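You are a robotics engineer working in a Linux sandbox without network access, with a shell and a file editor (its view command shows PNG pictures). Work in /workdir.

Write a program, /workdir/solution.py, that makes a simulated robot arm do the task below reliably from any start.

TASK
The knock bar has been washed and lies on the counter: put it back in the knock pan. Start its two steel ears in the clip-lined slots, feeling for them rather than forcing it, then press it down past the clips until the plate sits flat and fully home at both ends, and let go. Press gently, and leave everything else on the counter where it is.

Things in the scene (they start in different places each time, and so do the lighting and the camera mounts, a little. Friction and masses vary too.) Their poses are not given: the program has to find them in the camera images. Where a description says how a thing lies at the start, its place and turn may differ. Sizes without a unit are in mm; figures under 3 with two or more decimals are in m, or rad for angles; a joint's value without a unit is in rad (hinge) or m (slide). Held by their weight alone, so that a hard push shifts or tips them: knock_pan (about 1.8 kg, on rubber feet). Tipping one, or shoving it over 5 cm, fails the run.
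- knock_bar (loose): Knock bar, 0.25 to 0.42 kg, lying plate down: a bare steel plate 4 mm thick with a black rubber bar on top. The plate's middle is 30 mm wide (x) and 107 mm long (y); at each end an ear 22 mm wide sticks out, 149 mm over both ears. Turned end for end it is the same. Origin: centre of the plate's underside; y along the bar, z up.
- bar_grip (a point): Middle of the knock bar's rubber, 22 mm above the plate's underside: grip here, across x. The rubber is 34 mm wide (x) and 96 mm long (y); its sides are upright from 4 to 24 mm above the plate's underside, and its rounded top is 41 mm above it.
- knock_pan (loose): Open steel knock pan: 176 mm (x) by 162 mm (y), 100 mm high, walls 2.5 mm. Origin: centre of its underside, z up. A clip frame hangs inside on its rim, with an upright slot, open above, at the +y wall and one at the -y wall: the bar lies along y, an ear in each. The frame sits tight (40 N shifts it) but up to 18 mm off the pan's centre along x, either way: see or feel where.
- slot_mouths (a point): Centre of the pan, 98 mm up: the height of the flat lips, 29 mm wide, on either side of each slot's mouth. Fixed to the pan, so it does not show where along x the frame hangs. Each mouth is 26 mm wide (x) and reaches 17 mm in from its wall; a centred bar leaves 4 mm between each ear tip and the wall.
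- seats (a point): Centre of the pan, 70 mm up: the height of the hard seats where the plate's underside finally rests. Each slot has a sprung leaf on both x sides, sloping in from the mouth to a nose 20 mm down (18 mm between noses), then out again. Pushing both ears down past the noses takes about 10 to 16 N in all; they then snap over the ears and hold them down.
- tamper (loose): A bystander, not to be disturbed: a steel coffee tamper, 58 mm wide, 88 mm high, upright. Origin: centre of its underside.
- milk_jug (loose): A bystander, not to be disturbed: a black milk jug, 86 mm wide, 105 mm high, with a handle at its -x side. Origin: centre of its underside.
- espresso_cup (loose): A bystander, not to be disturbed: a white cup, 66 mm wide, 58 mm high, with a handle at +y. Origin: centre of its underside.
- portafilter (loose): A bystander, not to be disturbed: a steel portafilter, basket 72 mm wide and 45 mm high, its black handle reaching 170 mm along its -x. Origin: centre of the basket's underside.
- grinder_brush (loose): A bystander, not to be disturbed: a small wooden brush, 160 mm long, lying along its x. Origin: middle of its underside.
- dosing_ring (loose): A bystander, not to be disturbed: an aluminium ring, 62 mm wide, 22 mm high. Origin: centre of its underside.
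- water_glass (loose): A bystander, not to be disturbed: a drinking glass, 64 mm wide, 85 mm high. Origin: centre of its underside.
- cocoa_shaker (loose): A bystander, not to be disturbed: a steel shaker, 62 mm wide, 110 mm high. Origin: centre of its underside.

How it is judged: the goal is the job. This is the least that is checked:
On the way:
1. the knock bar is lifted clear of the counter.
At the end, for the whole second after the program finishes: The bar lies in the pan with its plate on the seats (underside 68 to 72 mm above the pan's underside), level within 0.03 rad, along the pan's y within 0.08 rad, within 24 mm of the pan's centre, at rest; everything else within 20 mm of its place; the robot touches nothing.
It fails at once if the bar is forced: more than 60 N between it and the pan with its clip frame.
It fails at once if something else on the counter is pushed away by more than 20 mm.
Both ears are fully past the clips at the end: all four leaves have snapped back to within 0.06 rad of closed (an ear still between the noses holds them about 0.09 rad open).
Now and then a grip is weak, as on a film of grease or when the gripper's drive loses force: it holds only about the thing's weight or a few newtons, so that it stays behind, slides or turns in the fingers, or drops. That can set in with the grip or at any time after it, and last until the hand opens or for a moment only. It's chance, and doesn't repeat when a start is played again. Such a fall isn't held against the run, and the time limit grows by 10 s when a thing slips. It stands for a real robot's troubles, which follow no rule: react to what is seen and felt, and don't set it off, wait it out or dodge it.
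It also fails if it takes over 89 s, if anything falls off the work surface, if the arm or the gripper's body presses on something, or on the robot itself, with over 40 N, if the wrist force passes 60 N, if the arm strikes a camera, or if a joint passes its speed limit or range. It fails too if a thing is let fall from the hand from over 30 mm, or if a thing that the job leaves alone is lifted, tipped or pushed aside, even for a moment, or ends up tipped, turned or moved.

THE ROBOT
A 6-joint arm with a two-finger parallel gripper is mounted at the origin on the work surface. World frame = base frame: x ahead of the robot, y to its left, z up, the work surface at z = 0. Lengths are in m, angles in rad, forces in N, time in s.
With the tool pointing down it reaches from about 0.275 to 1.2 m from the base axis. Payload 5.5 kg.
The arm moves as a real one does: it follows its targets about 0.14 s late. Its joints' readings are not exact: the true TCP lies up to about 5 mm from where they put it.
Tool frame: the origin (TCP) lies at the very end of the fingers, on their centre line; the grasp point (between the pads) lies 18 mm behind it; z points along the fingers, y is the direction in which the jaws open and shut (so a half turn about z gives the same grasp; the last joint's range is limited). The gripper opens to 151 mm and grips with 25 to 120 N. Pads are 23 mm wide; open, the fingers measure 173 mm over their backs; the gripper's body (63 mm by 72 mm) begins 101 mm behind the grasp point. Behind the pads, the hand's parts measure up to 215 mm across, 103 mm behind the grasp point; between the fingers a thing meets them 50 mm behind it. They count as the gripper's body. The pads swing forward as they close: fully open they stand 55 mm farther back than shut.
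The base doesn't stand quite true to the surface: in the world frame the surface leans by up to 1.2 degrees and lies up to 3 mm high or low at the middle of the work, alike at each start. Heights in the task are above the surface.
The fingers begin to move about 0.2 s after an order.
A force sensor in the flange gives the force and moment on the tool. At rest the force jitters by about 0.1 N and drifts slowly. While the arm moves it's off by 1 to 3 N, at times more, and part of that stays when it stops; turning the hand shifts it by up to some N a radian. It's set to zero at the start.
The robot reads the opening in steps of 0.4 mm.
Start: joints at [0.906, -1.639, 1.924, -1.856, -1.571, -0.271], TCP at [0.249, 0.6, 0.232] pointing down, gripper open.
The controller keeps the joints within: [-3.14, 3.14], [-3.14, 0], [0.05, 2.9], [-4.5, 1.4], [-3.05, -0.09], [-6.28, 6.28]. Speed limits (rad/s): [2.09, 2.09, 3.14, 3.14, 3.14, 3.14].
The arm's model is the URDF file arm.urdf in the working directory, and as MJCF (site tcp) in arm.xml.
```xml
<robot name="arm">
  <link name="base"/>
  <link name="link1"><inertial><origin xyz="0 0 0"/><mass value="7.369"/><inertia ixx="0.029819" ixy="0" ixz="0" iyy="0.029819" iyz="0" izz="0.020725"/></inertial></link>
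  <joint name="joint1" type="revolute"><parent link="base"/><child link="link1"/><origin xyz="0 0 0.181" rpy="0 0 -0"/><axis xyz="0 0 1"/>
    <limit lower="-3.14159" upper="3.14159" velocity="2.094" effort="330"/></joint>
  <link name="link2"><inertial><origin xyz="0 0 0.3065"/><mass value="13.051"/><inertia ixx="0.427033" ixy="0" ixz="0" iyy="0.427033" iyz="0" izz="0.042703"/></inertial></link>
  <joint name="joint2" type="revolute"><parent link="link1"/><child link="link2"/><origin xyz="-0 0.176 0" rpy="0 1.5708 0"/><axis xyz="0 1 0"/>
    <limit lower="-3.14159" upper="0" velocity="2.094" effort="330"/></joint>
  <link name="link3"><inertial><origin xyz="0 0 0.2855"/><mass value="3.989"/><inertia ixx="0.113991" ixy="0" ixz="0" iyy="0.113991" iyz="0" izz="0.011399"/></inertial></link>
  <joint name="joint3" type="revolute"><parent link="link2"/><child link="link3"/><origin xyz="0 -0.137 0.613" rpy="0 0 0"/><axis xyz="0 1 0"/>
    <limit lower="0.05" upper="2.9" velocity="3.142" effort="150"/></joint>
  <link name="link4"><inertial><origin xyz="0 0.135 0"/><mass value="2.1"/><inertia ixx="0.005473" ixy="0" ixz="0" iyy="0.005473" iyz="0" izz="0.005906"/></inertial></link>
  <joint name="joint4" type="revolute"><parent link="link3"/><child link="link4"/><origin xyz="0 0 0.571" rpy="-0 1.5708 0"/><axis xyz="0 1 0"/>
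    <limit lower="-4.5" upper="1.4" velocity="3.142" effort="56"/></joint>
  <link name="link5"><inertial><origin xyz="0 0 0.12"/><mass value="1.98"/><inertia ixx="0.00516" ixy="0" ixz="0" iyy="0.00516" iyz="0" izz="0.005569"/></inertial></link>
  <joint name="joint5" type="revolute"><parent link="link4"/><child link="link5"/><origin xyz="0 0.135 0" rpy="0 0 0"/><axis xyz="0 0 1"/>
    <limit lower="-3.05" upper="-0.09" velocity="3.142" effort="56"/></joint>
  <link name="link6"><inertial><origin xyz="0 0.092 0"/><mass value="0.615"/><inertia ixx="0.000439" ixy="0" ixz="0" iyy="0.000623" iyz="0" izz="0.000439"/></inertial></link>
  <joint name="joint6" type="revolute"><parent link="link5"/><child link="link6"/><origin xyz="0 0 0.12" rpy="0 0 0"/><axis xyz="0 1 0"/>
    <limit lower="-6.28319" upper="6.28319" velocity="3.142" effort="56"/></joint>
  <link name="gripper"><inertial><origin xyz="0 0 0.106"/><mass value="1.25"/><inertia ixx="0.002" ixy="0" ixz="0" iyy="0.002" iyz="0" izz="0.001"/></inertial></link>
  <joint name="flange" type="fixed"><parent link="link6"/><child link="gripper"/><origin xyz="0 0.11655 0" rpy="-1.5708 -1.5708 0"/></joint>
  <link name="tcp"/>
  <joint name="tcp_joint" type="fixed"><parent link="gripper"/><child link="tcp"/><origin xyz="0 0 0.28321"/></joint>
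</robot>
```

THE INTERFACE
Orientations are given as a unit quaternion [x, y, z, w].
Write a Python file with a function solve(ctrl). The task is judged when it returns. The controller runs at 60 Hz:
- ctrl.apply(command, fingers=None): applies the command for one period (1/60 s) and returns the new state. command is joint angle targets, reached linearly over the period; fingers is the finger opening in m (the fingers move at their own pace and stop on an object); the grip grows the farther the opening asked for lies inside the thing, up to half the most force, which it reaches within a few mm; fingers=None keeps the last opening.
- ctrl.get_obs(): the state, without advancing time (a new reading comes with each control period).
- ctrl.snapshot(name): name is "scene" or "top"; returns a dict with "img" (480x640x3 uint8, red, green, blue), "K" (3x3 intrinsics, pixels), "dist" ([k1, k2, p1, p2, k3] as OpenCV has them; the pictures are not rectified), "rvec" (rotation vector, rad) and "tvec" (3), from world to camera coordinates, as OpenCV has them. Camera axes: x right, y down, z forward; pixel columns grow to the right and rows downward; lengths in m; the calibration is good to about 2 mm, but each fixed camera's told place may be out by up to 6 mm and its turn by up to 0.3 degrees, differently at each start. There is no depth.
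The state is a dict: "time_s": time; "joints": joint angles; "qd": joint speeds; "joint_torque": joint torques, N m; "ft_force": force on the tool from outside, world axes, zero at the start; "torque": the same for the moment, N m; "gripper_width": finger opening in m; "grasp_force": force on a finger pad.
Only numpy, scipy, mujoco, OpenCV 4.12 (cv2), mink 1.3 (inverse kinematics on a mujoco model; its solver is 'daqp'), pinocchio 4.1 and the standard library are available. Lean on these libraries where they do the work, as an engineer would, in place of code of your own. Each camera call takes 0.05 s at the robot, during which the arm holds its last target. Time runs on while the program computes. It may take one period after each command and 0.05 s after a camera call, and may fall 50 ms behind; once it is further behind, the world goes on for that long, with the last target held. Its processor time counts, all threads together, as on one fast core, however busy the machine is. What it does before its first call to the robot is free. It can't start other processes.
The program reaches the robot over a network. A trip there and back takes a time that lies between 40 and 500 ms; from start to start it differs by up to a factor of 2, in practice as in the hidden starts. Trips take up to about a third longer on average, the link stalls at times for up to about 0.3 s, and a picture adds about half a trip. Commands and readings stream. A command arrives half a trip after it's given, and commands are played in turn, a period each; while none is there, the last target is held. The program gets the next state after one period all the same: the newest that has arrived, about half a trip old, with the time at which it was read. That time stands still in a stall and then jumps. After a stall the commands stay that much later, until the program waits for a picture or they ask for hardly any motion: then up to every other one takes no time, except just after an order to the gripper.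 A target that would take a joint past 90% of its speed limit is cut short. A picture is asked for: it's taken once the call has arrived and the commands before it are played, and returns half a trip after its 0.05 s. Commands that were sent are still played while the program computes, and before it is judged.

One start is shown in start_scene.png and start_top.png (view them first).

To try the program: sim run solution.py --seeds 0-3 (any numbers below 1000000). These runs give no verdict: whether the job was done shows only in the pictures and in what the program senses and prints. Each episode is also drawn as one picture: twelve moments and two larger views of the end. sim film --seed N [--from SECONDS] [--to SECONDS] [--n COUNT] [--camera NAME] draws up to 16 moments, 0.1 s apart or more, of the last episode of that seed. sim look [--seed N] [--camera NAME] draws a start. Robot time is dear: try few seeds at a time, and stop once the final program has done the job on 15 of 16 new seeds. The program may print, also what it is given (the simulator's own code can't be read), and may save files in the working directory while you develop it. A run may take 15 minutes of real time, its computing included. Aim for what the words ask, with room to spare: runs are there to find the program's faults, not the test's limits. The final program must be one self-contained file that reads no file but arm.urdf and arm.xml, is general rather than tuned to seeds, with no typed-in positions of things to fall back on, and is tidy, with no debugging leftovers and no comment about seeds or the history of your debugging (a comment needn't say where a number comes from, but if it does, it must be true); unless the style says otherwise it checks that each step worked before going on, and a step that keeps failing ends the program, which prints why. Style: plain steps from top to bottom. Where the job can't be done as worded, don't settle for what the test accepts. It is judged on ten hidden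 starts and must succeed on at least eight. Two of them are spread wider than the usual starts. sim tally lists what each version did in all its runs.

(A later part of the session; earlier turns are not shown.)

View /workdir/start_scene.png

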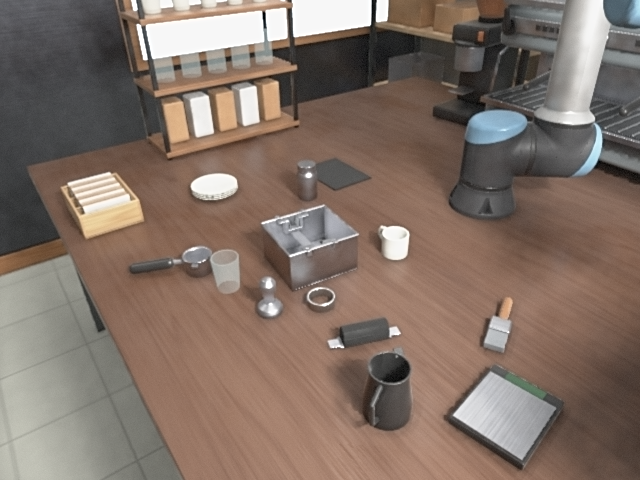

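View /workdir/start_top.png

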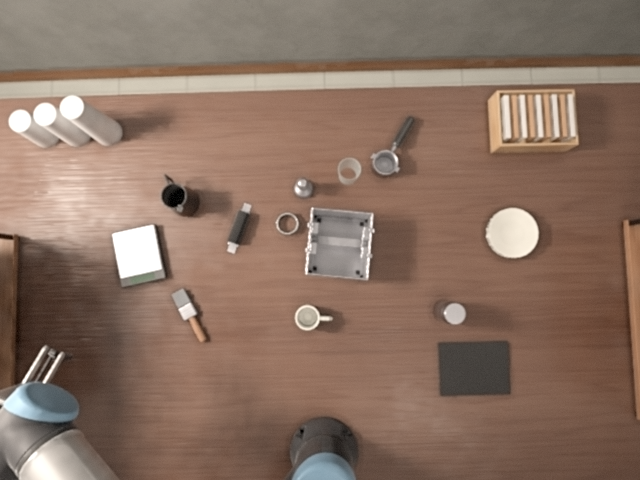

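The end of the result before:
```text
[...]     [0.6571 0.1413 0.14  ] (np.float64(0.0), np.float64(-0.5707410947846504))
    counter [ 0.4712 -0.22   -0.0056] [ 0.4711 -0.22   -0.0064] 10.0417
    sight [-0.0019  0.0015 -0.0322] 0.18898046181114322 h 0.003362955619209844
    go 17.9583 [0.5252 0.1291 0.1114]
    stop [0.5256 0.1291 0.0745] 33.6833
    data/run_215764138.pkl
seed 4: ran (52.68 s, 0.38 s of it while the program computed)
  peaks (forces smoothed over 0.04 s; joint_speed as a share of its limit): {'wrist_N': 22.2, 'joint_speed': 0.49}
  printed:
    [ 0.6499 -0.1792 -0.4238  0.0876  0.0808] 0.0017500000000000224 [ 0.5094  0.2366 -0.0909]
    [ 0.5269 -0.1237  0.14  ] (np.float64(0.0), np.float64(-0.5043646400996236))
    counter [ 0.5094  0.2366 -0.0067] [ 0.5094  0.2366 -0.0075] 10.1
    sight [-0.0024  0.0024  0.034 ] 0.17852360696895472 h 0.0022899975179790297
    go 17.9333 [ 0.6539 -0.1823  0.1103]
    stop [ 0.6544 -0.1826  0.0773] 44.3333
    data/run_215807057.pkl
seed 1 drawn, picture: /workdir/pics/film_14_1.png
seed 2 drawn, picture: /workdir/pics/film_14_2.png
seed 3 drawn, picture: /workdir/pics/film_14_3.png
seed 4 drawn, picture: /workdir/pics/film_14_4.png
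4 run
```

```bash
cd /workdir; cat > dev/prof.py <<'E'
import sys,pickle,numpy as np
sys.path.insert(0,'dev')
from show import fk
np.set_printoptions(precision=2,suppress=True,linewidth=200,floatmode='fixed',sign=' ')
log,shots=pickle.load(open(sys.argv[1],'rb'));a,b,n=float(sys.argv[2]),float(sys.argv[3]),int(sys.argv[4])
L=[l for l in log if a<=l[2]['time_s']<=b]
W=np.array([np.r_[o['ft_force'],o['torque']] for _,_,o in L]);W-=W[:10].mean(0)
for i in range(0,len(L)-n,n):
    c,f,o=L[i];p,R=fk(o['joints']);w=W[i:i+5].mean(0);F=R.T@w[:3];M=R.T@w[3:]-np.cross([0,0,.283],F)
    print('%.2f'%o['time_s'],'cz %.1f'%(fk(c)[0][2]*1e3),p*1e3,'F(along,across,z)',F,'M',M,'w %.1f g %.0f'%(o['gripper_width']*1e3,o['grasp_force']))
E
python3 dev/prof.py data/run_215772304.pkl 18.6 39 18;echo; python3 dev/prof.py data/run_215780161.pkl 20.4 39 18;echo; python3 dev/prof.py data/run_215764138.pkl 17.8 36 18;echo; python3 dev/prof.py data/run_215807057.pkl 17.8 46.5 28
python3 - <<'E'
import pickle,cv2,numpy as np,glob,sys
sys.path.insert(0,'dev')
from vis import *
rows=[]
for f,k in zip(['215772304','215780161','215764138','215807057'],['0.4329','0.5954','0.5375','0.6499']):
    log,shots=pickle.load(open(f'data/run_{f}.pkl','rb'));p,R,q,pan,off,h=pickle.load(open(f'data/s_{k}.pkl','rb'))
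    r=[]
    for j,s in enumerate(shots[2:]):
        v=View(s[2]);c=v.project(p if j<2 else np.r_[pan[:2],.09]);c=np.round(c).astype(int)
        im=cv2.resize(s[2]['img'][c[1]-55:c[1]+55,c[0]-55:c[0]+55,::-1],None,fx=4,fy=4,interpolation=cv2.INTER_CUBIC)
        if j==0:
            for u in v.project(mirrored([[.011,.0745,.002],[.011,.056,.002]])@R.T@rot_z(q[2]).T+p+[q[0],q[1],0]): cv2.circle(im,tuple(((u-c+55.5)*4).astype(int).tolist()),1,(0,255,0))
        r.append(im)
    rows.append(np.hstack(r))
cv2.imwrite('/tmp/z.png',np.vstack(rows))
E
```

View /tmp/z.png

```text
18.61 cz 112.1 [ 422.77  250.90  111.91] F(along,across,z) [ 0.00 -0.01 -0.02] M [-0.00 -0.00  0.00] w 31.4 g 61
18.92 cz 111.8 [ 422.82  250.91  111.83] F(along,across,z) [ 0.09 -0.15 -0.06] M [-0.05 -0.02  0.00] w 31.4 g 61
19.18 cz 110.9 [ 422.83  250.91  111.82] F(along,across,z) [ 0.18  0.02 -0.22] M [-0.00 -0.05  0.00] w 31.4 g 61
19.52 cz 110.0 [ 422.82  250.92  110.98] F(along,across,z) [ 0.32  0.00 -0.02] M [ 0.00 -0.09 -0.01] w 31.4 g 61
19.82 cz 109.1 [ 422.82  250.91  110.11] F(along,across,z) [ 0.12 -0.01 -0.03] M [-0.00 -0.03  0.00] w 31.4 g 61
20.04 cz 108.3 [ 422.82  250.91  109.46] F(along,across,z) [-0.15  0.23 -0.17] M [ 0.06  0.05  0.00] w 31.4 g 61
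20.39 cz 107.4 [ 422.81  250.91  108.44] F(along,across,z) [-0.03 -0.25  0.06] M [-0.08  0.01 -0.00] w 31.4 g 61
20.70 cz 106.5 [ 422.82  250.91  107.66] F(along,across,z) [ 0.21 -0.02 -0.34] M [-0.01 -0.06 -0.00] w 31.4 g 61
21.02 cz 105.6 [ 422.82  250.91  106.76] F(along,across,z) [ 0.14  0.04 -0.22] M [ 0.01 -0.03 -0.00] w 31.4 g 61
21.33 cz 104.8 [ 422.81  250.92  105.84] F(along,across,z) [ 0.00 -0.01 -0.13] M [-0.01  0.00 -0.00] w 31.4 g 61
21.62 cz 103.9 [ 422.82  250.92  105.03] F(along,across,z) [-0.07 -0.07 -0.40] M [-0.03  0.03 -0.00] w 31.4 g 61
21.89 cz 103.2 [ 422.81  250.91  104.21] F(along,across,z) [-0.02  0.08 -0.18] M [ 0.02  0.01 -0.00] w 31.4 g 61
22.23 cz 102.3 [ 422.81  250.92  103.25] F(along,across,z) [ 0.11 -0.28 -0.33] M [-0.08 -0.02 -0.00] w 31.4 g 61
22.52 cz 101.4 [ 422.82  250.91  102.54] F(along,across,z) [-0.13 -0.12 -0.53] M [-0.04  0.04  0.00] w 31.4 g 61
22.82 cz 100.6 [ 422.82  250.91  101.62] F(along,across,z) [-0.23 -0.42 -0.49] M [-0.12  0.07 -0.00] w 31.4 g 61
23.12 cz 99.7 [ 422.81  250.91  100.72] F(along,across,z) [-0.24 -0.20 -0.42] M [-0.06  0.07 -0.00] w 31.4 g 61
23.43 cz 98.8 [ 422.81  250.91   99.81] F(along,across,z) [-0.11 -0.17 -0.26] M [-0.05  0.04 -0.00] w 31.4 g 61
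23.64 cz 97.9 [ 422.81  250.91   99.19] F(along,across,z) [-0.06 -0.16 -0.27] M [-0.05  0.03 -0.00] w 31.4 g 61
24.02 cz 97.1 [ 422.82  250.91   98.16] F(along,across,z) [-0.20 -0.20 -0.08] M [-0.05  0.06 -0.01] w 31.4 g 61
24.32 cz 96.2 [ 422.81  250.92   97.36] F(along,across,z) [ 0.01 -0.05 -0.22] M [-0.02 -0.00 -0.00] w 31.4 g 61
24.59 cz 95.4 [ 422.82  250.91   96.55] F(along,across,z) [-0.07 -0.22  0.03] M [-0.07  0.02 -0.01] w 31.4 g 61
24.92 cz 94.5 [ 422.81  250.91   95.57] F(along,across,z) [-0.17 -0.21 -0.08] M [-0.06  0.05 -0.01] w 31.4 g 61
25.23 cz 93.6 [ 422.81  250.91   94.64] F(along,across,z) [-0.05 -0.19 -0.50] M [-0.07  0.02  0.01] w 31.4 g 61
25.52 cz 92.7 [ 422.78  250.90   93.85] F(along,across,z) [-0.09  0.27 -0.32] M [-0.12  0.04  0.03] w 31.4 g 61
25.81 cz 91.8 [ 422.71  250.87   92.96] F(along,across,z) [-0.22  0.97 -0.75] M [-0.21  0.09  0.05] w 31.4 g 61
26.13 cz 91.0 [ 422.60  250.83   91.92] F(along,across,z) [ 0.17  2.22 -0.86] M [-0.30 -0.01  0.07] w 31.4 g 61
26.43 cz 90.1 [ 422.51  250.80   91.06] F(along,across,z) [-0.07  3.05 -1.42] M [-0.45  0.06  0.06] w 31.4 g 61
26.73 cz 89.2 [ 422.41  250.77   90.14] F(along,across,z) [ 0.07  4.45 -2.10] M [-0.49  0.03  0.07] w 31.4 g 61
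26.99 cz 88.4 [ 422.31  250.73   89.31] F(along,across,z) [-0.20  5.10 -2.43] M [-0.70  0.10  0.08] w 31.4 g 61
27.30 cz 87.5 [ 422.27  250.71   88.57] F(along,across,z) [ 0.06  6.39 -4.08] M [-0.83 -0.02  0.12] w 31.4 g 62
27.62 cz 86.6 [ 422.35  250.72   87.70] F(along,across,z) [ 0.02  6.50 -5.14] M [-0.80 -0.05  0.13] w 31.4 g 62
27.92 cz 85.7 [ 422.44  250.75   86.91] F(along,across,z) [-0.27  6.18 -5.83] M [-0.78  0.02  0.14] w 31.4 g 62
28.20 cz 84.8 [ 422.54  250.77   86.13] F(along,across,z) [-0.11  5.64 -6.44] M [-0.79 -0.03  0.13] w 31.4 g 62
28.52 cz 83.9 [ 422.62  250.80   85.23] F(along,across,z) [ 0.31  5.59 -6.90] M [-0.64 -0.14  0.07] w 31.4 g 62
28.82 cz 83.1 [ 422.68  250.80   84.37] F(along,across,z) [ 0.02  5.04 -6.77] M [-0.68 -0.03  0.05] w 31.4 g 62
29.11 cz 82.3 [ 422.71  250.81   83.56] F(along,across,z) [-0.30  4.62 -6.51] M [-0.70  0.07  0.04] w 31.4 g 62
29.42 cz 82.1 [ 422.72  250.82   82.68] F(along,across,z) [-0.29  4.48 -6.42] M [-0.63  0.07  0.04] w 31.4 g 62
29.72 cz 82.0 [ 422.74  250.82   81.95] F(along,across,z) [-0.19  4.38 -6.42] M [-0.58  0.05  0.04] w 31.4 g 62
29.98 cz 81.5 [ 422.75  250.83   81.90] F(along,across,z) [-0.15  4.51 -6.40] M [-0.57  0.02  0.05] w 31.4 g 62
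30.31 cz 81.1 [ 422.76  250.83   81.62] F(along,across,z) [-0.30  4.35 -6.66] M [-0.60  0.07  0.05] w 31.4 g 62
30.62 cz 80.6 [ 422.83  250.85   81.14] F(along,across,z) [-0.35  4.52 -8.06] M [-0.66  0.01  0.05] w 31.4 g 62
30.93 cz 80.2 [ 422.90  250.87   80.84] F(along,across,z) [-0.67  4.67 -8.57] M [-0.70  0.04  0.06] w 31.4 g 62
31.20 cz 79.7 [ 422.88  250.87   80.34] F(along,across,z) [-0.71  4.18 -7.69] M [-0.60  0.17  0.06] w 31.4 g 62
31.50 cz 79.3 [ 422.84  250.84   79.84] F(along,across,z) [ 0.06  3.77 -6.00] M [-0.45  0.14  0.05] w 31.4 g 62
31.81 cz 78.8 [ 422.76  250.82   79.27] F(along,across,z) [-0.04  3.30 -4.33] M [-0.36  0.15  0.04] w 31.4 g 62
32.10 cz 78.4 [ 422.75  250.83   78.88] F(along,across,z) [-0.14  3.40 -4.11] M [-0.35  0.08  0.04] w 31.4 g 62
32.42 cz 77.9 [ 422.73  250.84   78.32] F(along,across,z) [-0.35  3.36 -4.35] M [-0.35  0.12  0.04] w 31.4 g 62
32.73 cz 77.5 [ 422.73  250.85   77.86] F(along,across,z) [-0.30  3.61 -4.34] M [-0.27  0.09  0.04] w 31.4 g 62
33.02 cz 77.0 [ 422.72  250.84   77.44] F(along,across,z) [-0.18  3.42 -4.26] M [-0.32  0.05  0.04] w 31.4 g 62
33.28 cz 76.6 [ 422.67  250.84   76.94] F(along,across,z) [-0.30  2.39 -1.31] M [-0.28  0.17  0.05] w 31.4 g 62
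33.62 cz 76.1 [ 422.43  250.78   76.16] F(along,across,z) [-0.33  1.12  2.53] M [-0.05  0.46  0.08] w 31.4 g 62
33.88 cz 75.7 [ 422.37  250.73   75.71] F(along,across,z) [ 1.03  0.33  6.53] M [ 0.08  0.32  0.04] w 31.4 g 62
34.22 cz 75.2 [ 422.23  250.76   75.06] F(along,across,z) [ 0.67 -0.16  6.34] M [ 0.06 -0.00  0.02] w 31.0 g 62
34.51 cz 74.8 [ 422.30  250.81   74.68] F(along,across,z) [ 0.16  0.31  4.43] M [-0.03 -0.05  0.04] w 31.0 g 63
34.81 cz 74.3 [ 422.33  250.81   74.34] F(along,across,z) [ 0.14  1.60  2.29] M [-0.21 -0.09  0.10] w 31.0 g 63
35.12 cz 73.9 [ 422.40  250.81   73.94] F(along,across,z) [ 0.01  1.89  0.58] M [-0.27 -0.05  0.10] w 31.0 g 63
35.41 cz 73.4 [ 422.56  250.85   73.66] F(along,across,z) [-0.14  2.67 -2.96] M [-0.35 -0.12  0.07] w 31.0 g 64
35.69 cz 73.0 [ 422.77  250.89   73.53] F(along,across,z) [ -0.95   6.36 -10.62] M [-0.59 -0.17  0.08] w 31.0 g 65
36.01 cz 72.5 [ 423.21  251.00   73.42] F(along,across,z) [ -1.23   5.08 -13.71] M [-0.42 -0.16  0.02] w 31.4 g 65
36.29 cz 72.2 [ 423.55  251.08   73.33] F(along,across,z) [ -1.59   5.93 -18.73] M [-0.53 -0.20  0.02] w 31.4 g 66
36.62 cz 72.0 [ 423.88  251.15   73.25] F(along,across,z) [ -1.89   6.88 -23.26] M [-0.59 -0.24  0.02] w 31.4 g 66
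36.92 cz 72.0 [ 424.07  251.18   73.20] F(along,across,z) [ -1.99   7.28 -25.98] M [-0.65 -0.27  0.02] w 31.4 g 67
37.23 cz 72.0 [ 424.13  251.20   73.18] F(along,across,z) [ -2.06   7.72 -26.92] M [-0.69 -0.29  0.03] w 31.4 g 67
37.52 cz 72.0 [ 424.13  251.20   73.18] F(along,across,z) [ -1.87   7.68 -26.87] M [-0.71 -0.35  0.02] w 31.4 g 67
37.81 cz 72.0 [ 424.13  251.20   73.18] F(along,across,z) [ -1.88   7.63 -26.88] M [-0.72 -0.35  0.03] w 31.4 g 67
38.12 cz 72.0 [ 423.89  251.16   72.87] F(along,across,z) [-0.21  0.41 -3.68] M [ 0.01  0.05 -0.00] w 35.2 g 0
38.42 cz 72.0 [ 423.15  250.97   72.03] F(along,across,z) [ 0.08 -0.16 -3.90] M [-0.07 -0.02 -0.01] w 54.8 g 0
38.72 cz 82.2 [ 423.14  250.98   72.03] F(along,across,z) [ 0.10 -0.36 -3.92] M [-0.12 -0.02 -0.00] w 54.8 g 0

20.40 cz 111.1 [ 595.56 -234.07  110.92] F(along,across,z) [ 0.01 -0.05 -0.05] M [-0.01  0.00 -0.00] w 31.4 g 61
20.73 cz 110.7 [ 595.60 -234.10  110.82] F(along,across,z) [-0.05 -0.03  0.00] M [-0.01  0.01  0.00] w 31.4 g 61
20.99 cz 109.8 [ 595.60 -234.10  110.82] F(along,across,z) [ 0.07  0.01 -0.09] M [-0.00 -0.02 -0.01] w 31.4 g 61
21.27 cz 109.1 [ 595.61 -234.10  110.25] F(along,across,z) [ 0.16 -0.18 -0.12] M [-0.05 -0.05  0.00] w 31.4 g 61
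21.65 cz 108.2 [ 595.60 -234.09  109.26] F(along,across,z) [-0.19 -0.12 -0.53] M [-0.03  0.05 -0.00] w 31.4 g 61
21.85 cz 107.6 [ 595.61 -234.10  108.80] F(along,across,z) [-0.39  0.31 -0.23] M [ 0.09  0.11  0.00] w 31.4 g 61
22.18 cz 106.7 [ 595.60 -234.10  107.83] F(along,across,z) [ 0.01  0.26 -0.23] M [ 0.07 -0.00 -0.00] w 31.4 g 61
22.54 cz 105.9 [ 595.61 -234.11  107.05] F(along,across,z) [-0.52  0.19 -0.22] M [ 0.06  0.15  0.00] w 31.4 g 61
22.84 cz 105.2 [ 595.61 -234.10  106.27] F(along,across,z) [-0.25 -0.09 -0.18] M [-0.03  0.07  0.00] w 31.4 g 61
23.13 cz 104.4 [ 595.61 -234.10  105.47] F(along,across,z) [-0.20 -0.03 -0.48] M [-0.01  0.06  0.00] w 31.4 g 61
23.43 cz 103.5 [ 595.60 -234.10  104.63] F(along,across,z) [-0.11 -0.06 -0.28] M [-0.02  0.03 -0.00] w 31.4 g 61
23.74 cz 102.7 [ 595.60 -234.09  103.80] F(along,across,z) [-0.03 -0.27 -0.58] M [-0.09  0.01  0.00] w 31.4 g 61
24.00 cz 101.9 [ 595.60 -234.10  103.13] F(along,across,z) [-0.07 -0.01 -0.38] M [-0.02  0.02  0.00] w 31.4 g 61
24.34 cz 101.1 [ 595.60 -234.11  102.13] F(along,across,z) [-0.09  0.11 -0.38] M [ 0.03  0.03  0.00] w 31.4 g 61
24.64 cz 100.3 [ 595.60 -234.10  101.43] F(along,across,z) [-0.30  0.15 -0.53] M [ 0.03  0.08  0.00] w 31.4 g 61
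24.94 cz 99.4 [ 595.60 -234.10  100.55] F(along,across,z) [ 0.10  0.14 -0.36] M [ 0.04 -0.02  0.01] w 31.4 g 61
25.22 cz 98.8 [ 595.60 -234.09   99.73] F(along,across,z) [ 0.00  0.12 -0.09] M [ 0.03  0.00  0.00] w 31.4 g 61
25.55 cz 97.9 [ 595.61 -234.09   98.98] F(along,across,z) [-0.09 -0.08 -0.35] M [-0.02  0.03  0.01] w 31.4 g 61
25.82 cz 97.1 [ 595.61 -234.11   98.32] F(along,across,z) [-0.08  0.16 -0.18] M [ 0.04  0.02  0.01] w 31.4 g 61
26.11 cz 96.3 [ 595.61 -234.10   97.48] F(along,across,z) [-0.26  0.07 -0.14] M [ 0.02  0.07  0.00] w 31.4 g 61
26.37 cz 95.5 [ 595.60 -234.10   96.71] F(along,across,z) [-0.28 -0.02  0.29] M [-0.00  0.08  0.00] w 31.4 g 61
26.65 cz 94.9 [ 595.57 -234.08   95.94] F(along,across,z) [-0.59 -0.37 -0.22] M [ 0.06  0.16  0.04] w 31.4 g 61
26.96 cz 94.2 [ 595.53 -234.06   95.41] F(along,across,z) [-0.40 -1.04 -0.45] M [ 0.07  0.09  0.07] w 31.4 g 61
27.35 cz 93.3 [ 595.47 -234.03   94.36] F(along,across,z) [-0.03 -1.78 -0.44] M [ 0.09 -0.03  0.11] w 31.4 g 61
27.57 cz 92.6 [ 595.42 -234.01   93.79] F(along,across,z) [-0.48 -1.95 -0.88] M [ 0.20  0.09  0.15] w 31.4 g 61
27.92 cz 91.8 [ 595.36 -233.97   92.86] F(along,across,z) [ 0.04 -2.84 -1.44] M [ 0.28 -0.08  0.17] w 31.4 g 61
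28.23 cz 90.9 [ 595.34 -233.99   92.01] F(along,across,z) [-0.03 -3.73 -3.15] M [ 0.44 -0.11  0.10] w 31.4 g 61
28.48 cz 90.1 [ 595.37 -234.03   91.37] F(along,across,z) [ 0.09 -4.07 -4.59] M [ 0.54 -0.15  0.02] w 31.4 g 62
28.79 cz 89.3 [ 595.43 -234.07   90.65] F(along,across,z) [ 0.02 -4.01 -5.97] M [ 0.64 -0.09 -0.03] w 31.4 g 62
29.14 cz 88.4 [ 595.52 -234.12   89.74] F(along,across,z) [-0.25 -3.94 -6.38] M [ 0.54  0.02  0.02] w 31.4 g 62
29.43 cz 87.7 [ 595.58 -234.16   88.98] F(along,across,z) [-0.13 -3.81 -6.64] M [ 0.47  0.00  0.05] w 31.4 g 62
29.70 cz 86.9 [ 595.59 -234.17   88.21] F(along,across,z) [-0.04 -3.88 -6.37] M [ 0.37 -0.01  0.05] w 31.4 g 62
30.02 cz 86.1 [ 595.61 -234.17   87.51] F(along,across,z) [-0.48 -3.89 -6.35] M [ 0.32  0.13  0.05] w 31.4 g 62
30.34 cz 85.4 [ 595.63 -234.18   86.60] F(along,across,z) [-0.03 -3.37 -6.25] M [ 0.37  0.00  0.04] w 31.4 g 62
30.63 cz 84.5 [ 595.64 -234.19   85.86] F(along,across,z) [-0.29 -3.77 -5.91] M [ 0.20  0.10  0.04] w 31.4 g 62
30.92 cz 84.3 [ 595.67 -234.20   85.15] F(along,across,z) [ 0.03 -3.20 -6.64] M [ 0.37  0.04  0.04] w 31.4 g 62
31.23 cz 83.4 [ 595.70 -234.22   84.82] F(along,across,z) [ 0.30 -3.19 -7.17] M [ 0.45 -0.06  0.04] w 31.4 g 62
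31.54 cz 82.9 [ 595.73 -234.26   84.30] F(along,across,z) [-0.05 -3.37 -7.15] M [ 0.38 -0.06  0.03] w 31.4 g 62
31.85 cz 82.1 [ 595.70 -234.22   83.35] F(along,across,z) [ 0.06 -2.75 -6.07] M [ 0.33  0.06  0.02] w 31.4 g 62
32.11 cz 81.3 [ 595.70 -234.19   82.69] F(along,across,z) [ 0.22 -2.30 -4.49] M [ 0.24  0.06  0.03] w 31.4 g 62
32.42 cz 81.1 [ 595.63 -234.14   81.69] F(along,across,z) [ 0.18 -2.00 -3.61] M [ 0.18 -0.02  0.04] w 31.4 g 62
32.75 cz 81.0 [ 595.62 -234.13   80.99] F(along,across,z) [-0.14 -1.83 -3.00] M [ 0.15  0.05  0.03] w 31.4 g 62
33.02 cz 80.6 [ 595.58 -234.12   80.86] F(along,across,z) [-0.31 -1.90 -2.66] M [ 0.09  0.08  0.03] w 31.4 g 61
33.31 cz 80.2 [ 595.54 -234.10   80.69] F(along,across,z) [-1.04 -0.80  1.33] M [ 0.05  0.12  0.01] w 31.4 g 61
33.65 cz 79.8 [ 595.43 -233.91   79.88] F(along,across,z) [-0.20 -0.37  1.87] M [-0.07  0.38  0.00] w 31.4 g 62
33.94 cz 79.3 [ 595.47 -233.92   79.56] F(along,across,z) [-0.17 -0.15  1.36] M [ 0.09  0.44  0.00] w 31.4 g 62
34.20 cz 78.9 [ 595.48 -233.92   79.17] F(along,across,z) [ 0.25 -0.06  1.71] M [ 0.08  0.30  0.01] w 31.4 g 62
34.47 cz 78.4 [ 595.23 -233.74   78.38] F(along,across,z) [ 0.72  2.25  7.98] M [-0.24 -0.12 -0.02] w 31.4 g 62
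34.85 cz 78.0 [ 595.34 -233.86   78.03] F(along,across,z) [ 0.27  0.62  4.36] M [-0.12 -0.05  0.02] w 31.4 g 62
35.12 cz 77.5 [ 595.39 -233.93   77.76] F(along,across,z) [ 0.01 -0.03  3.01] M [-0.06 -0.09  0.04] w 31.4 g 62
35.42 cz 77.1 [ 595.48 -234.03   77.38] F(along,across,z) [ 0.17 -0.61  0.19] M [ 0.05 -0.13  0.01] w 31.4 g 63
35.75 cz 76.6 [ 595.58 -234.12   77.10] F(along,across,z) [ 0.63 -1.72 -3.36] M [ 0.24 -0.27  0.04] w 31.4 g 63
36.01 cz 76.2 [ 595.69 -234.20   76.87] F(along,across,z) [ 0.96 -2.64 -6.63] M [ 0.32 -0.36  0.09] w 31.4 g 64
36.33 cz 75.8 [ 595.85 -234.34   76.75] F(along,across,z) [  1.29  -5.96 -13.30] M [ 0.59 -0.31  0.11] w 31.4 g 65
36.64 cz 75.6 [ 596.00 -234.47   76.66] F(along,across,z) [  1.20  -7.17 -17.90] M [ 0.70 -0.21  0.14] w 31.4 g 65
36.91 cz 75.4 [ 596.22 -234.62   76.61] F(along,across,z) [  1.48  -7.15 -20.46] M [ 0.80 -0.23  0.20] w 31.4 g 65
37.23 cz 75.4 [ 596.36 -234.72   76.57] F(along,across,z) [  1.75  -7.72 -22.92] M [ 0.86 -0.26  0.21] w 31.4 g 66
37.54 cz 75.4 [ 596.41 -234.76   76.54] F(along,across,z) [  1.61  -6.90 -23.25] M [ 0.78 -0.27  0.16] w 31.4 g 66
37.84 cz 75.4 [ 596.56 -234.87   76.55] F(along,across,z) [  1.35  -6.03 -22.48] M [ 0.62 -0.25  0.09] w 31.4 g 66
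38.12 cz 75.4 [ 596.56 -234.86   76.55] F(along,across,z) [  1.38  -5.87 -22.34] M [ 0.67 -0.26  0.09] w 31.4 g 66
38.45 cz 75.4 [ 596.56 -234.86   76.56] F(along,across,z) [  1.38  -5.89 -22.43] M [ 0.67 -0.27  0.09] w 31.4 g 66

17.80 cz 111.4 [ 524.88  129.15  111.14] F(along,across,z) [-0.05 -0.04 -0.06] M [-0.01  0.01  0.00] w 31.4 g 61
18.10 cz 111.0 [ 524.91  129.15  111.08] F(along,across,z) [-0.07 -0.06  0.06] M [-0.02  0.01  0.00] w 31.4 g 61
18.41 cz 110.1 [ 524.91  129.15  110.78] F(along,across,z) [-0.05 -0.00  0.05] M [-0.00  0.00  0.01] w 31.4 g 61
18.71 cz 109.2 [ 524.91  129.15  109.97] F(along,across,z) [ 0.06  0.03  0.17] M [ 0.00 -0.02  0.00] w 31.4 g 61
19.01 cz 108.3 [ 524.91  129.15  109.07] F(along,across,z) [-0.14  0.09  0.13] M [ 0.03  0.03  0.00] w 31.4 g 61
19.31 cz 107.4 [ 524.91  129.15  108.17] F(along,across,z) [-0.35 -0.16  0.00] M [-0.04  0.09  0.00] w 31.4 g 61
19.57 cz 106.5 [ 524.91  129.15  107.40] F(along,across,z) [-0.20  0.02 -0.05] M [ 0.01  0.05  0.00] w 31.4 g 61
19.89 cz 105.6 [ 524.91  129.15  106.42] F(along,across,z) [-0.00 -0.06 -0.18] M [-0.02  0.00  0.00] w 31.4 g 61
20.20 cz 104.7 [ 524.92  129.15  105.50] F(along,across,z) [ 0.06 -0.16  0.05] M [-0.04 -0.02  0.01] w 31.4 g 61
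20.51 cz 103.8 [ 524.91  129.15  104.57] F(along,across,z) [ 0.03 -0.40  0.02] M [-0.11 -0.01  0.00] w 31.4 g 61
20.80 cz 102.9 [ 524.91  129.15  103.70] F(along,across,z) [-0.06 -0.15  0.15] M [-0.04  0.01  0.00] w 31.4 g 61
21.09 cz 102.0 [ 524.91  129.15  102.82] F(along,across,z) [-0.11 -0.08  0.13] M [-0.02  0.02  0.00] w 31.4 g 61
21.41 cz 101.1 [ 524.90  129.15  101.87] F(along,across,z) [-0.24  0.01 -0.13] M [ 0.00  0.06  0.01] w 31.4 g 61
21.71 cz 100.2 [ 524.91  129.15  100.97] F(along,across,z) [-0.11  0.05 -0.17] M [ 0.02  0.02 -0.00] w 31.4 g 61
22.00 cz 99.3 [ 524.91  129.15  100.10] F(along,across,z) [ 0.06  0.05  0.22] M [ 0.01 -0.02  0.00] w 31.4 g 61
22.30 cz 98.4 [ 524.91  129.15   99.21] F(along,across,z) [ 0.08 -0.15 -0.06] M [-0.04 -0.03  0.01] w 31.4 g 61
22.57 cz 97.5 [ 524.91  129.15   98.37] F(along,across,z) [-0.22 -0.12 -0.09] M [-0.03  0.06 -0.00] w 31.4 g 61
22.90 cz 96.6 [ 524.90  129.15   97.39] F(along,across,z) [-0.04  0.08 -0.13] M [ 0.02  0.01  0.00] w 31.4 g 61
23.18 cz 95.7 [ 524.91  129.15   96.60] F(along,across,z) [ 0.12  0.21 -0.14] M [ 0.05 -0.04  0.01] w 31.4 g 61
23.51 cz 94.8 [ 524.90  129.15   95.62] F(along,across,z) [ 0.11  0.07  0.24] M [ 0.05 -0.04 -0.00] w 31.4 g 61
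23.75 cz 93.9 [ 524.85  129.16   94.88] F(along,across,z) [ 0.25 -0.66 -0.18] M [ 0.10 -0.07 -0.02] w 31.4 g 61
24.10 cz 93.0 [ 524.74  129.15   93.76] F(along,across,z) [-0.01 -1.78 -0.57] M [ 0.21 -0.00 -0.01] w 31.4 g 61
24.41 cz 92.1 [ 524.63  129.15   92.78] F(along,across,z) [ 0.18 -3.01 -1.14] M [ 0.27 -0.05 -0.02] w 31.4 g 61
24.71 cz 91.2 [ 524.52  129.16   91.82] F(along,across,z) [-0.15 -3.68 -1.48] M [ 0.46  0.04 -0.01] w 31.4 g 61
25.01 cz 90.3 [ 524.40  129.16   90.87] F(along,across,z) [ 0.36 -4.82 -1.97] M [ 0.58 -0.11 -0.01] w 31.4 g 61
25.27 cz 89.4 [ 524.32  129.15   90.03] F(along,across,z) [ 0.08 -6.18 -3.25] M [ 0.69 -0.01  0.04] w 31.4 g 61
25.61 cz 88.5 [ 524.37  129.15   89.11] F(along,across,z) [ 0.02 -6.56 -4.92] M [ 0.77  0.04  0.07] w 31.4 g 62
25.89 cz 87.6 [ 524.46  129.15   88.35] F(along,across,z) [ 0.02 -6.20 -5.57] M [ 0.78  0.05  0.08] w 31.4 g 62
26.21 cz 86.7 [ 524.58  129.14   87.49] F(along,across,z) [ 0.14 -5.92 -6.07] M [ 0.71  0.04  0.08] w 31.4 g 62
26.50 cz 85.8 [ 524.67  129.14   86.68] F(along,across,z) [ 0.24 -5.66 -6.45] M [ 0.63  0.01  0.03] w 31.4 g 62
26.80 cz 84.9 [ 524.72  129.14   85.82] F(along,across,z) [-0.04 -5.28 -6.46] M [ 0.63  0.06  0.01] w 31.4 g 62
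27.11 cz 84.0 [ 524.75  129.13   84.91] F(along,across,z) [-0.18 -5.11 -6.21] M [ 0.56  0.08  0.00] w 31.4 g 62
27.41 cz 83.1 [ 524.78  129.13   84.02] F(along,across,z) [-0.12 -4.91 -5.90] M [ 0.51  0.07  0.00] w 31.4 g 62
27.71 cz 82.2 [ 524.80  129.13   83.13] F(along,across,z) [-0.40 -4.52 -5.92] M [ 0.53  0.15  0.01] w 31.4 g 62
27.98 cz 81.3 [ 524.88  129.13   82.40] F(along,across,z) [-0.42 -4.98 -7.71] M [ 0.53  0.24  0.00] w 31.4 g 62
28.31 cz 81.3 [ 524.91  129.14   81.45] F(along,across,z) [ 0.33 -4.27 -6.49] M [ 0.44 -0.05  0.03] w 31.4 g 62
28.61 cz 80.9 [ 524.90  129.13   81.22] F(along,across,z) [ 0.06 -3.97 -6.26] M [ 0.51 -0.03  0.02] w 31.4 g 62
28.90 cz 80.5 [ 524.87  129.11   80.84] F(along,across,z) [-0.42 -3.50 -4.48] M [ 0.41  0.01  0.00] w 31.4 g 62
29.18 cz 80.0 [ 524.79  129.12   80.31] F(along,across,z) [-0.04 -3.14 -3.80] M [ 0.38 -0.01  0.01] w 31.4 g 62
29.50 cz 79.6 [ 524.80  129.13   79.87] F(along,across,z) [ 0.02 -3.22 -3.87] M [ 0.36  0.02  0.01] w 31.4 g 62
29.77 cz 79.1 [ 524.79  129.14   79.44] F(along,across,z) [ 0.11 -3.10 -3.86] M [ 0.38  0.01  0.00] w 31.4 g 62
30.10 cz 78.7 [ 524.79  129.15   78.96] F(along,across,z) [ 0.11 -2.98 -4.08] M [ 0.41  0.02  0.01] w 31.4 g 62
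30.38 cz 78.2 [ 524.78  129.16   78.51] F(along,across,z) [-0.04 -2.63 -2.58] M [ 0.38  0.06  0.01] w 31.4 g 62
30.70 cz 77.8 [ 524.45  129.16   77.67] F(along,across,z) [ 0.55 -1.00  2.77] M [ 0.12 -0.38  0.04] w 31.4 g 62
31.00 cz 77.3 [ 524.54  129.13   77.31] F(along,across,z) [ 0.06 -1.45  1.57] M [ 0.16 -0.34  0.03] w 31.4 g 62
31.31 cz 76.9 [ 524.19  129.11   76.48] F(along,across,z) [-1.26  0.58  8.79] M [-0.13  0.01 -0.00] w 31.4 g 62
31.60 cz 76.4 [ 524.32  129.18   76.14] F(along,across,z) [-0.03 -0.18  5.66] M [ 0.02 -0.02  0.01] w 31.4 g 62
31.91 cz 76.0 [ 524.38  129.19   75.79] F(along,across,z) [-0.28 -0.90  4.11] M [ 0.14  0.12 -0.03] w 31.4 g 62
32.20 cz 75.5 [ 524.41  129.19   75.42] F(along,across,z) [-0.08 -2.04  1.97] M [ 0.24  0.11  0.07] w 31.4 g 63
32.49 cz 75.1 [ 524.51  129.18   75.06] F(along,across,z) [-0.21 -2.39  0.28] M [ 0.18  0.14  0.08] w 31.4 g 63
32.80 cz 74.6 [ 524.70  129.18   74.80] F(along,across,z) [-0.03 -3.51 -3.38] M [ 0.27  0.18  0.01] w 31.4 g 63
33.11 cz 74.2 [ 524.92  129.16   74.67] F(along,across,z) [  0.45  -7.22 -12.40] M [ 0.74  0.23  0.02] w 31.4 g 64
33.38 cz 73.7 [ 525.26  129.15   74.58] F(along,across,z) [  0.72  -7.53 -16.58] M [ 0.78  0.29  0.12] w 31.4 g 65
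33.70 cz 73.3 [ 525.61  129.14   74.48] F(along,across,z) [  1.24  -9.21 -23.29] M [ 1.01  0.29  0.14] w 31.4 g 66
33.99 cz 73.3 [ 525.91  129.12   74.41] F(along,across,z) [  1.38 -10.46 -27.81] M [ 1.17  0.35  0.16] w 31.4 g 66
34.28 cz 73.3 [ 525.95  129.12   74.40] F(along,across,z) [  1.54 -10.73 -28.34] M [ 1.23  0.31  0.16] w 31.4 g 66
34.60 cz 73.3 [ 525.95  129.13   74.40] F(along,across,z) [  1.38 -10.73 -28.30] M [ 1.23  0.35  0.16] w 31.4 g 66
34.89 cz 73.3 [ 525.95  129.12   74.40] F(along,across,z) [  1.70 -10.77 -28.29] M [ 1.21  0.27  0.16] w 31.4 g 66
35.20 cz 73.3 [ 525.25  129.13   73.43] F(along,across,z) [-0.02 -0.14 -2.90] M [-0.01  0.01  0.00] w 46.9 g 0
35.48 cz 73.3 [ 525.19  129.13   73.29] F(along,across,z) [ 0.01 -0.25 -2.94] M [-0.06  0.01  0.00] w 54.8 g 0

17.81 cz 110.3 [ 653.60 -182.13  109.92] F(along,across,z) [ 0.02 -0.02 -0.03] M [-0.00 -0.00 -0.00] w 31.4 g 61
18.27 cz 109.2 [ 653.61 -182.13  109.87] F(along,across,z) [-0.11  0.07  0.25] M [ 0.02  0.03  0.00] w 31.4 g 61
18.71 cz 107.8 [ 653.61 -182.12  108.68] F(along,across,z) [-0.26  0.02  0.15] M [ 0.00  0.06  0.00] w 31.4 g 61
19.20 cz 106.4 [ 653.62 -182.13  107.26] F(along,across,z) [-0.32 -0.03  0.06] M [-0.00  0.08  0.01] w 31.4 g 61
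19.65 cz 105.0 [ 653.62 -182.13  105.98] F(along,across,z) [-0.21 -0.02 -0.00] M [-0.00  0.05  0.00] w 31.4 g 61
20.14 cz 103.7 [ 654.00 -182.36  104.90] F(along,across,z) [ 0.42  0.87 -3.71] M [-0.12 -0.15  0.16] w 31.4 g 61
20.60 cz 102.6 [ 654.16 -182.44  103.60] F(along,across,z) [-0.07  3.96 -0.53] M [-0.49  0.03 -0.18] w 31.4 g 61
21.06 cz 101.4 [ 654.22 -182.47  102.51] F(along,across,z) [-0.15  3.74 -1.31] M [-0.53  0.02 -0.09] w 31.4 g 61
21.53 cz 100.4 [ 654.33 -182.54  101.50] F(along,across,z) [-0.26  4.29 -2.04] M [-0.63  0.05 -0.07] w 31.4 g 61
22.00 cz 99.3 [ 654.48 -182.62  100.50] F(along,across,z) [ 0.30  5.44 -2.49] M [-0.64 -0.10 -0.08] w 31.4 g 61
22.44 cz 98.4 [ 654.59 -182.68   99.66] F(along,across,z) [ 0.20  5.85 -2.53] M [-0.79 -0.08 -0.08] w 31.4 g 61
22.93 cz 97.7 [ 654.69 -182.74   98.89] F(along,across,z) [-0.13  6.90 -2.54] M [-0.73  0.02 -0.09] w 31.4 g 61
23.40 cz 97.0 [ 654.79 -182.80   98.24] F(along,across,z) [-0.29  7.10 -3.19] M [-0.87  0.05 -0.09] w 31.4 g 62
23.87 cz 96.3 [ 654.88 -182.85   97.51] F(along,across,z) [-0.26  7.81 -3.23] M [-0.92  0.04 -0.10] w 31.4 g 62
24.31 cz 95.7 [ 654.95 -182.89   96.96] F(along,across,z) [-0.24  8.16 -3.55] M [-0.98  0.03 -0.10] w 31.4 g 62
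24.78 cz 95.2 [ 655.01 -182.93   96.50] F(along,across,z) [-0.10  8.61 -3.73] M [-0.99  0.01 -0.09] w 31.4 g 62
25.26 cz 94.8 [ 655.07 -182.96   96.03] F(along,across,z) [-0.21  8.69 -3.72] M [-1.11  0.03 -0.10] w 31.4 g 62
25.75 cz 94.3 [ 655.13 -183.00   95.62] F(along,across,z) [-0.21  9.20 -3.83] M [-1.12  0.03 -0.11] w 31.4 g 62
26.21 cz 93.9 [ 655.18 -183.03   95.20] F(along,across,z) [-0.06  9.62 -4.01] M [-1.14 -0.02 -0.11] w 31.4 g 62
26.62 cz 93.6 [ 655.23 -183.05   94.88] F(along,across,z) [ 0.00  9.84 -4.08] M [-1.17 -0.02 -0.11] w 31.4 g 62
27.12 cz 93.3 [ 655.26 -183.08   94.57] F(along,across,z) [ 0.20  9.77 -4.23] M [-1.28 -0.08 -0.09] w 31.4 g 62
27.59 cz 93.0 [ 655.29 -183.10   94.30] F(along,across,z) [ 0.04 10.09 -4.31] M [-1.25 -0.03 -0.07] w 31.4 g 62
28.07 cz 92.7 [ 655.32 -183.11   94.02] F(along,across,z) [-0.12 10.36 -4.38] M [-1.25  0.02 -0.06] w 31.4 g 62
28.52 cz 92.5 [ 655.34 -183.12   93.77] F(along,across,z) [-0.33 10.54 -4.41] M [-1.26  0.06 -0.06] w 31.4 g 62
29.02 cz 92.2 [ 655.36 -183.13   93.51] F(along,across,z) [-0.29 10.85 -4.46] M [-1.22  0.07 -0.05] w 31.4 g 62
29.47 cz 92.0 [ 655.38 -183.14   93.30] F(along,across,z) [-0.22 10.84 -4.38] M [-1.24  0.05 -0.05] w 31.4 g 62
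29.93 cz 91.8 [ 655.39 -183.14   93.08] F(along,across,z) [-0.28 10.89 -4.26] M [-1.26  0.06 -0.04] w 31.4 g 62
30.41 cz 91.6 [ 655.20 -183.04   92.73] F(along,across,z) [-0.12  9.54 -3.29] M [-1.06 -0.01 -0.03] w 31.4 g 62
30.85 cz 91.1 [ 655.16 -183.02   92.39] F(along,across,z) [ 0.06  9.39 -3.65] M [-1.10 -0.03 -0.05] w 31.4 g 62
31.35 cz 90.7 [ 655.16 -183.02   91.98] F(along,across,z) [-0.30  9.11 -3.77] M [-1.10  0.08 -0.08] w 31.4 g 62
31.78 cz 90.3 [ 655.16 -183.01   91.61] F(along,across,z) [-0.33  8.99 -4.03] M [-1.06  0.10 -0.11] w 31.4 g 62
32.27 cz 89.9 [ 655.15 -183.00   91.20] F(along,across,z) [-0.51  8.54 -4.47] M [-1.01  0.15 -0.11] w 31.4 g 62
32.71 cz 89.5 [ 655.12 -182.98   90.82] F(along,across,z) [-0.24  8.10 -4.83] M [-0.99  0.10 -0.11] w 31.4 g 62
33.18 cz 89.1 [ 655.10 -182.97   90.39] F(along,across,z) [-0.38  7.63 -5.39] M [-0.91  0.13 -0.12] w 31.4 g 62
33.65 cz 88.6 [ 655.06 -182.95   89.92] F(along,across,z) [-0.30  7.27 -5.91] M [-0.82  0.11 -0.12] w 31.4 g 62
34.15 cz 88.2 [ 655.02 -182.93   89.46] F(along,across,z) [-0.32  6.82 -6.21] M [-0.77  0.13 -0.11] w 31.4 g 62
34.58 cz 87.7 [ 654.99 -182.91   89.03] F(along,across,z) [-0.17  6.70 -6.57] M [-0.69  0.09 -0.08] w 31.4 g 62
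35.08 cz 87.2 [ 654.97 -182.90   88.52] F(along,across,z) [-0.28  6.30 -6.45] M [-0.64  0.11 -0.05] w 31.4 g 62
35.55 cz 86.6 [ 654.94 -182.89   87.95] F(along,across,z) [-0.17  5.96 -6.37] M [-0.70  0.07 -0.04] w 31.4 g 62
36.01 cz 86.0 [ 654.92 -182.88   87.34] F(along,across,z) [-0.26  5.93 -6.43] M [-0.67  0.09 -0.05] w 31.4 g 62
36.48 cz 85.4 [ 654.90 -182.87   86.75] F(along,across,z) [-0.12  5.81 -6.14] M [-0.66  0.05 -0.04] w 31.4 g 62
36.94 cz 84.8 [ 654.88 -182.85   86.10] F(along,across,z) [-0.09  5.85 -5.98] M [-0.63  0.05 -0.04] w 31.4 g 62
37.27 cz 84.3 [ 654.86 -182.84   85.63] F(along,across,z) [-0.06  5.58 -5.84] M [-0.67  0.04 -0.04] w 31.4 g 62
37.83 cz 83.8 [ 654.90 -182.86   85.13] F(along,across,z) [-0.18  5.04 -7.30] M [-0.60  0.10 -0.04] w 31.4 g 62
38.34 cz 83.1 [ 654.93 -182.87   84.50] F(along,across,z) [-0.04  4.72 -8.38] M [-0.46  0.06 -0.04] w 31.4 g 62
38.79 cz 82.4 [ 654.73 -182.78   83.70] F(along,across,z) [-0.45  5.37 -4.05] M [-0.63  0.08 -0.02] w 31.4 g 62
39.27 cz 81.7 [ 654.68 -182.74   82.91] F(along,across,z) [-0.10  5.60 -3.62] M [-0.67  0.03 -0.02] w 31.4 g 62
39.74 cz 80.8 [ 654.69 -182.73   82.07] F(along,across,z) [ 0.03  5.60 -3.49] M [-0.69  0.02 -0.02] w 31.4 g 62
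40.19 cz 80.2 [ 654.68 -182.74   81.34] F(along,across,z) [-0.26  5.58 -3.52] M [-0.70  0.11 -0.03] w 31.4 g 62
40.66 cz 80.2 [ 654.36 -182.55   80.38] F(along,across,z) [ 0.06  5.38  4.02] M [-0.62 -0.38  0.04] w 31.4 g 62
41.14 cz 79.6 [ 654.03 -182.44   79.96] F(along,across,z) [-0.59  5.69  4.96] M [-0.71 -0.28  0.06] w 31.4 g 62
41.61 cz 78.9 [ 653.56 -182.11   78.93] F(along,across,z) [-0.31  3.07  5.26] M [-0.33  0.04 -0.02] w 31.0 g 63
42.08 cz 78.2 [ 653.75 -182.20   78.39] F(along,across,z) [-0.39  3.10  2.99] M [-0.34  0.13 -0.06] w 31.0 g 63
42.48 cz 77.5 [ 653.76 -182.21   77.86] F(along,across,z) [-0.38  1.30  0.49] M [-0.07  0.12 -0.05] w 31.0 g 63
43.02 cz 76.8 [ 653.99 -182.33   77.49] F(along,across,z) [-0.17 -1.28 -7.67] M [ 0.22  0.13 -0.01] w 31.0 g 64
43.48 cz 76.5 [ 654.24 -182.47   77.38] F(along,across,z) [  0.09  -4.41 -14.54] M [ 0.45  0.10 -0.03] w 31.0 g 65
43.92 cz 76.2 [ 654.36 -182.54   77.30] F(along,across,z) [  0.11  -6.58 -19.80] M [ 0.79  0.13 -0.03] w 31.0 g 66
44.36 cz 76.1 [ 654.42 -182.58   77.26] F(along,across,z) [  0.13  -7.90 -22.70] M [ 0.98  0.15 -0.04] w 31.0 g 66
44.88 cz 76.1 [ 654.47 -182.61   77.24] F(along,across,z) [  0.42  -8.49 -23.75] M [ 1.07  0.08 -0.03] w 31.0 g 66
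45.32 cz 76.1 [ 654.47 -182.60   77.24] F(along,across,z) [  0.13  -8.48 -23.98] M [ 1.07  0.15 -0.04] w 31.0 g 66
45.80 cz 76.1 [ 654.26 -182.47   76.88] F(along,across,z) [-0.60  0.10 -3.53] M [ 0.07  0.16  0.00] w 35.2 g 0
```

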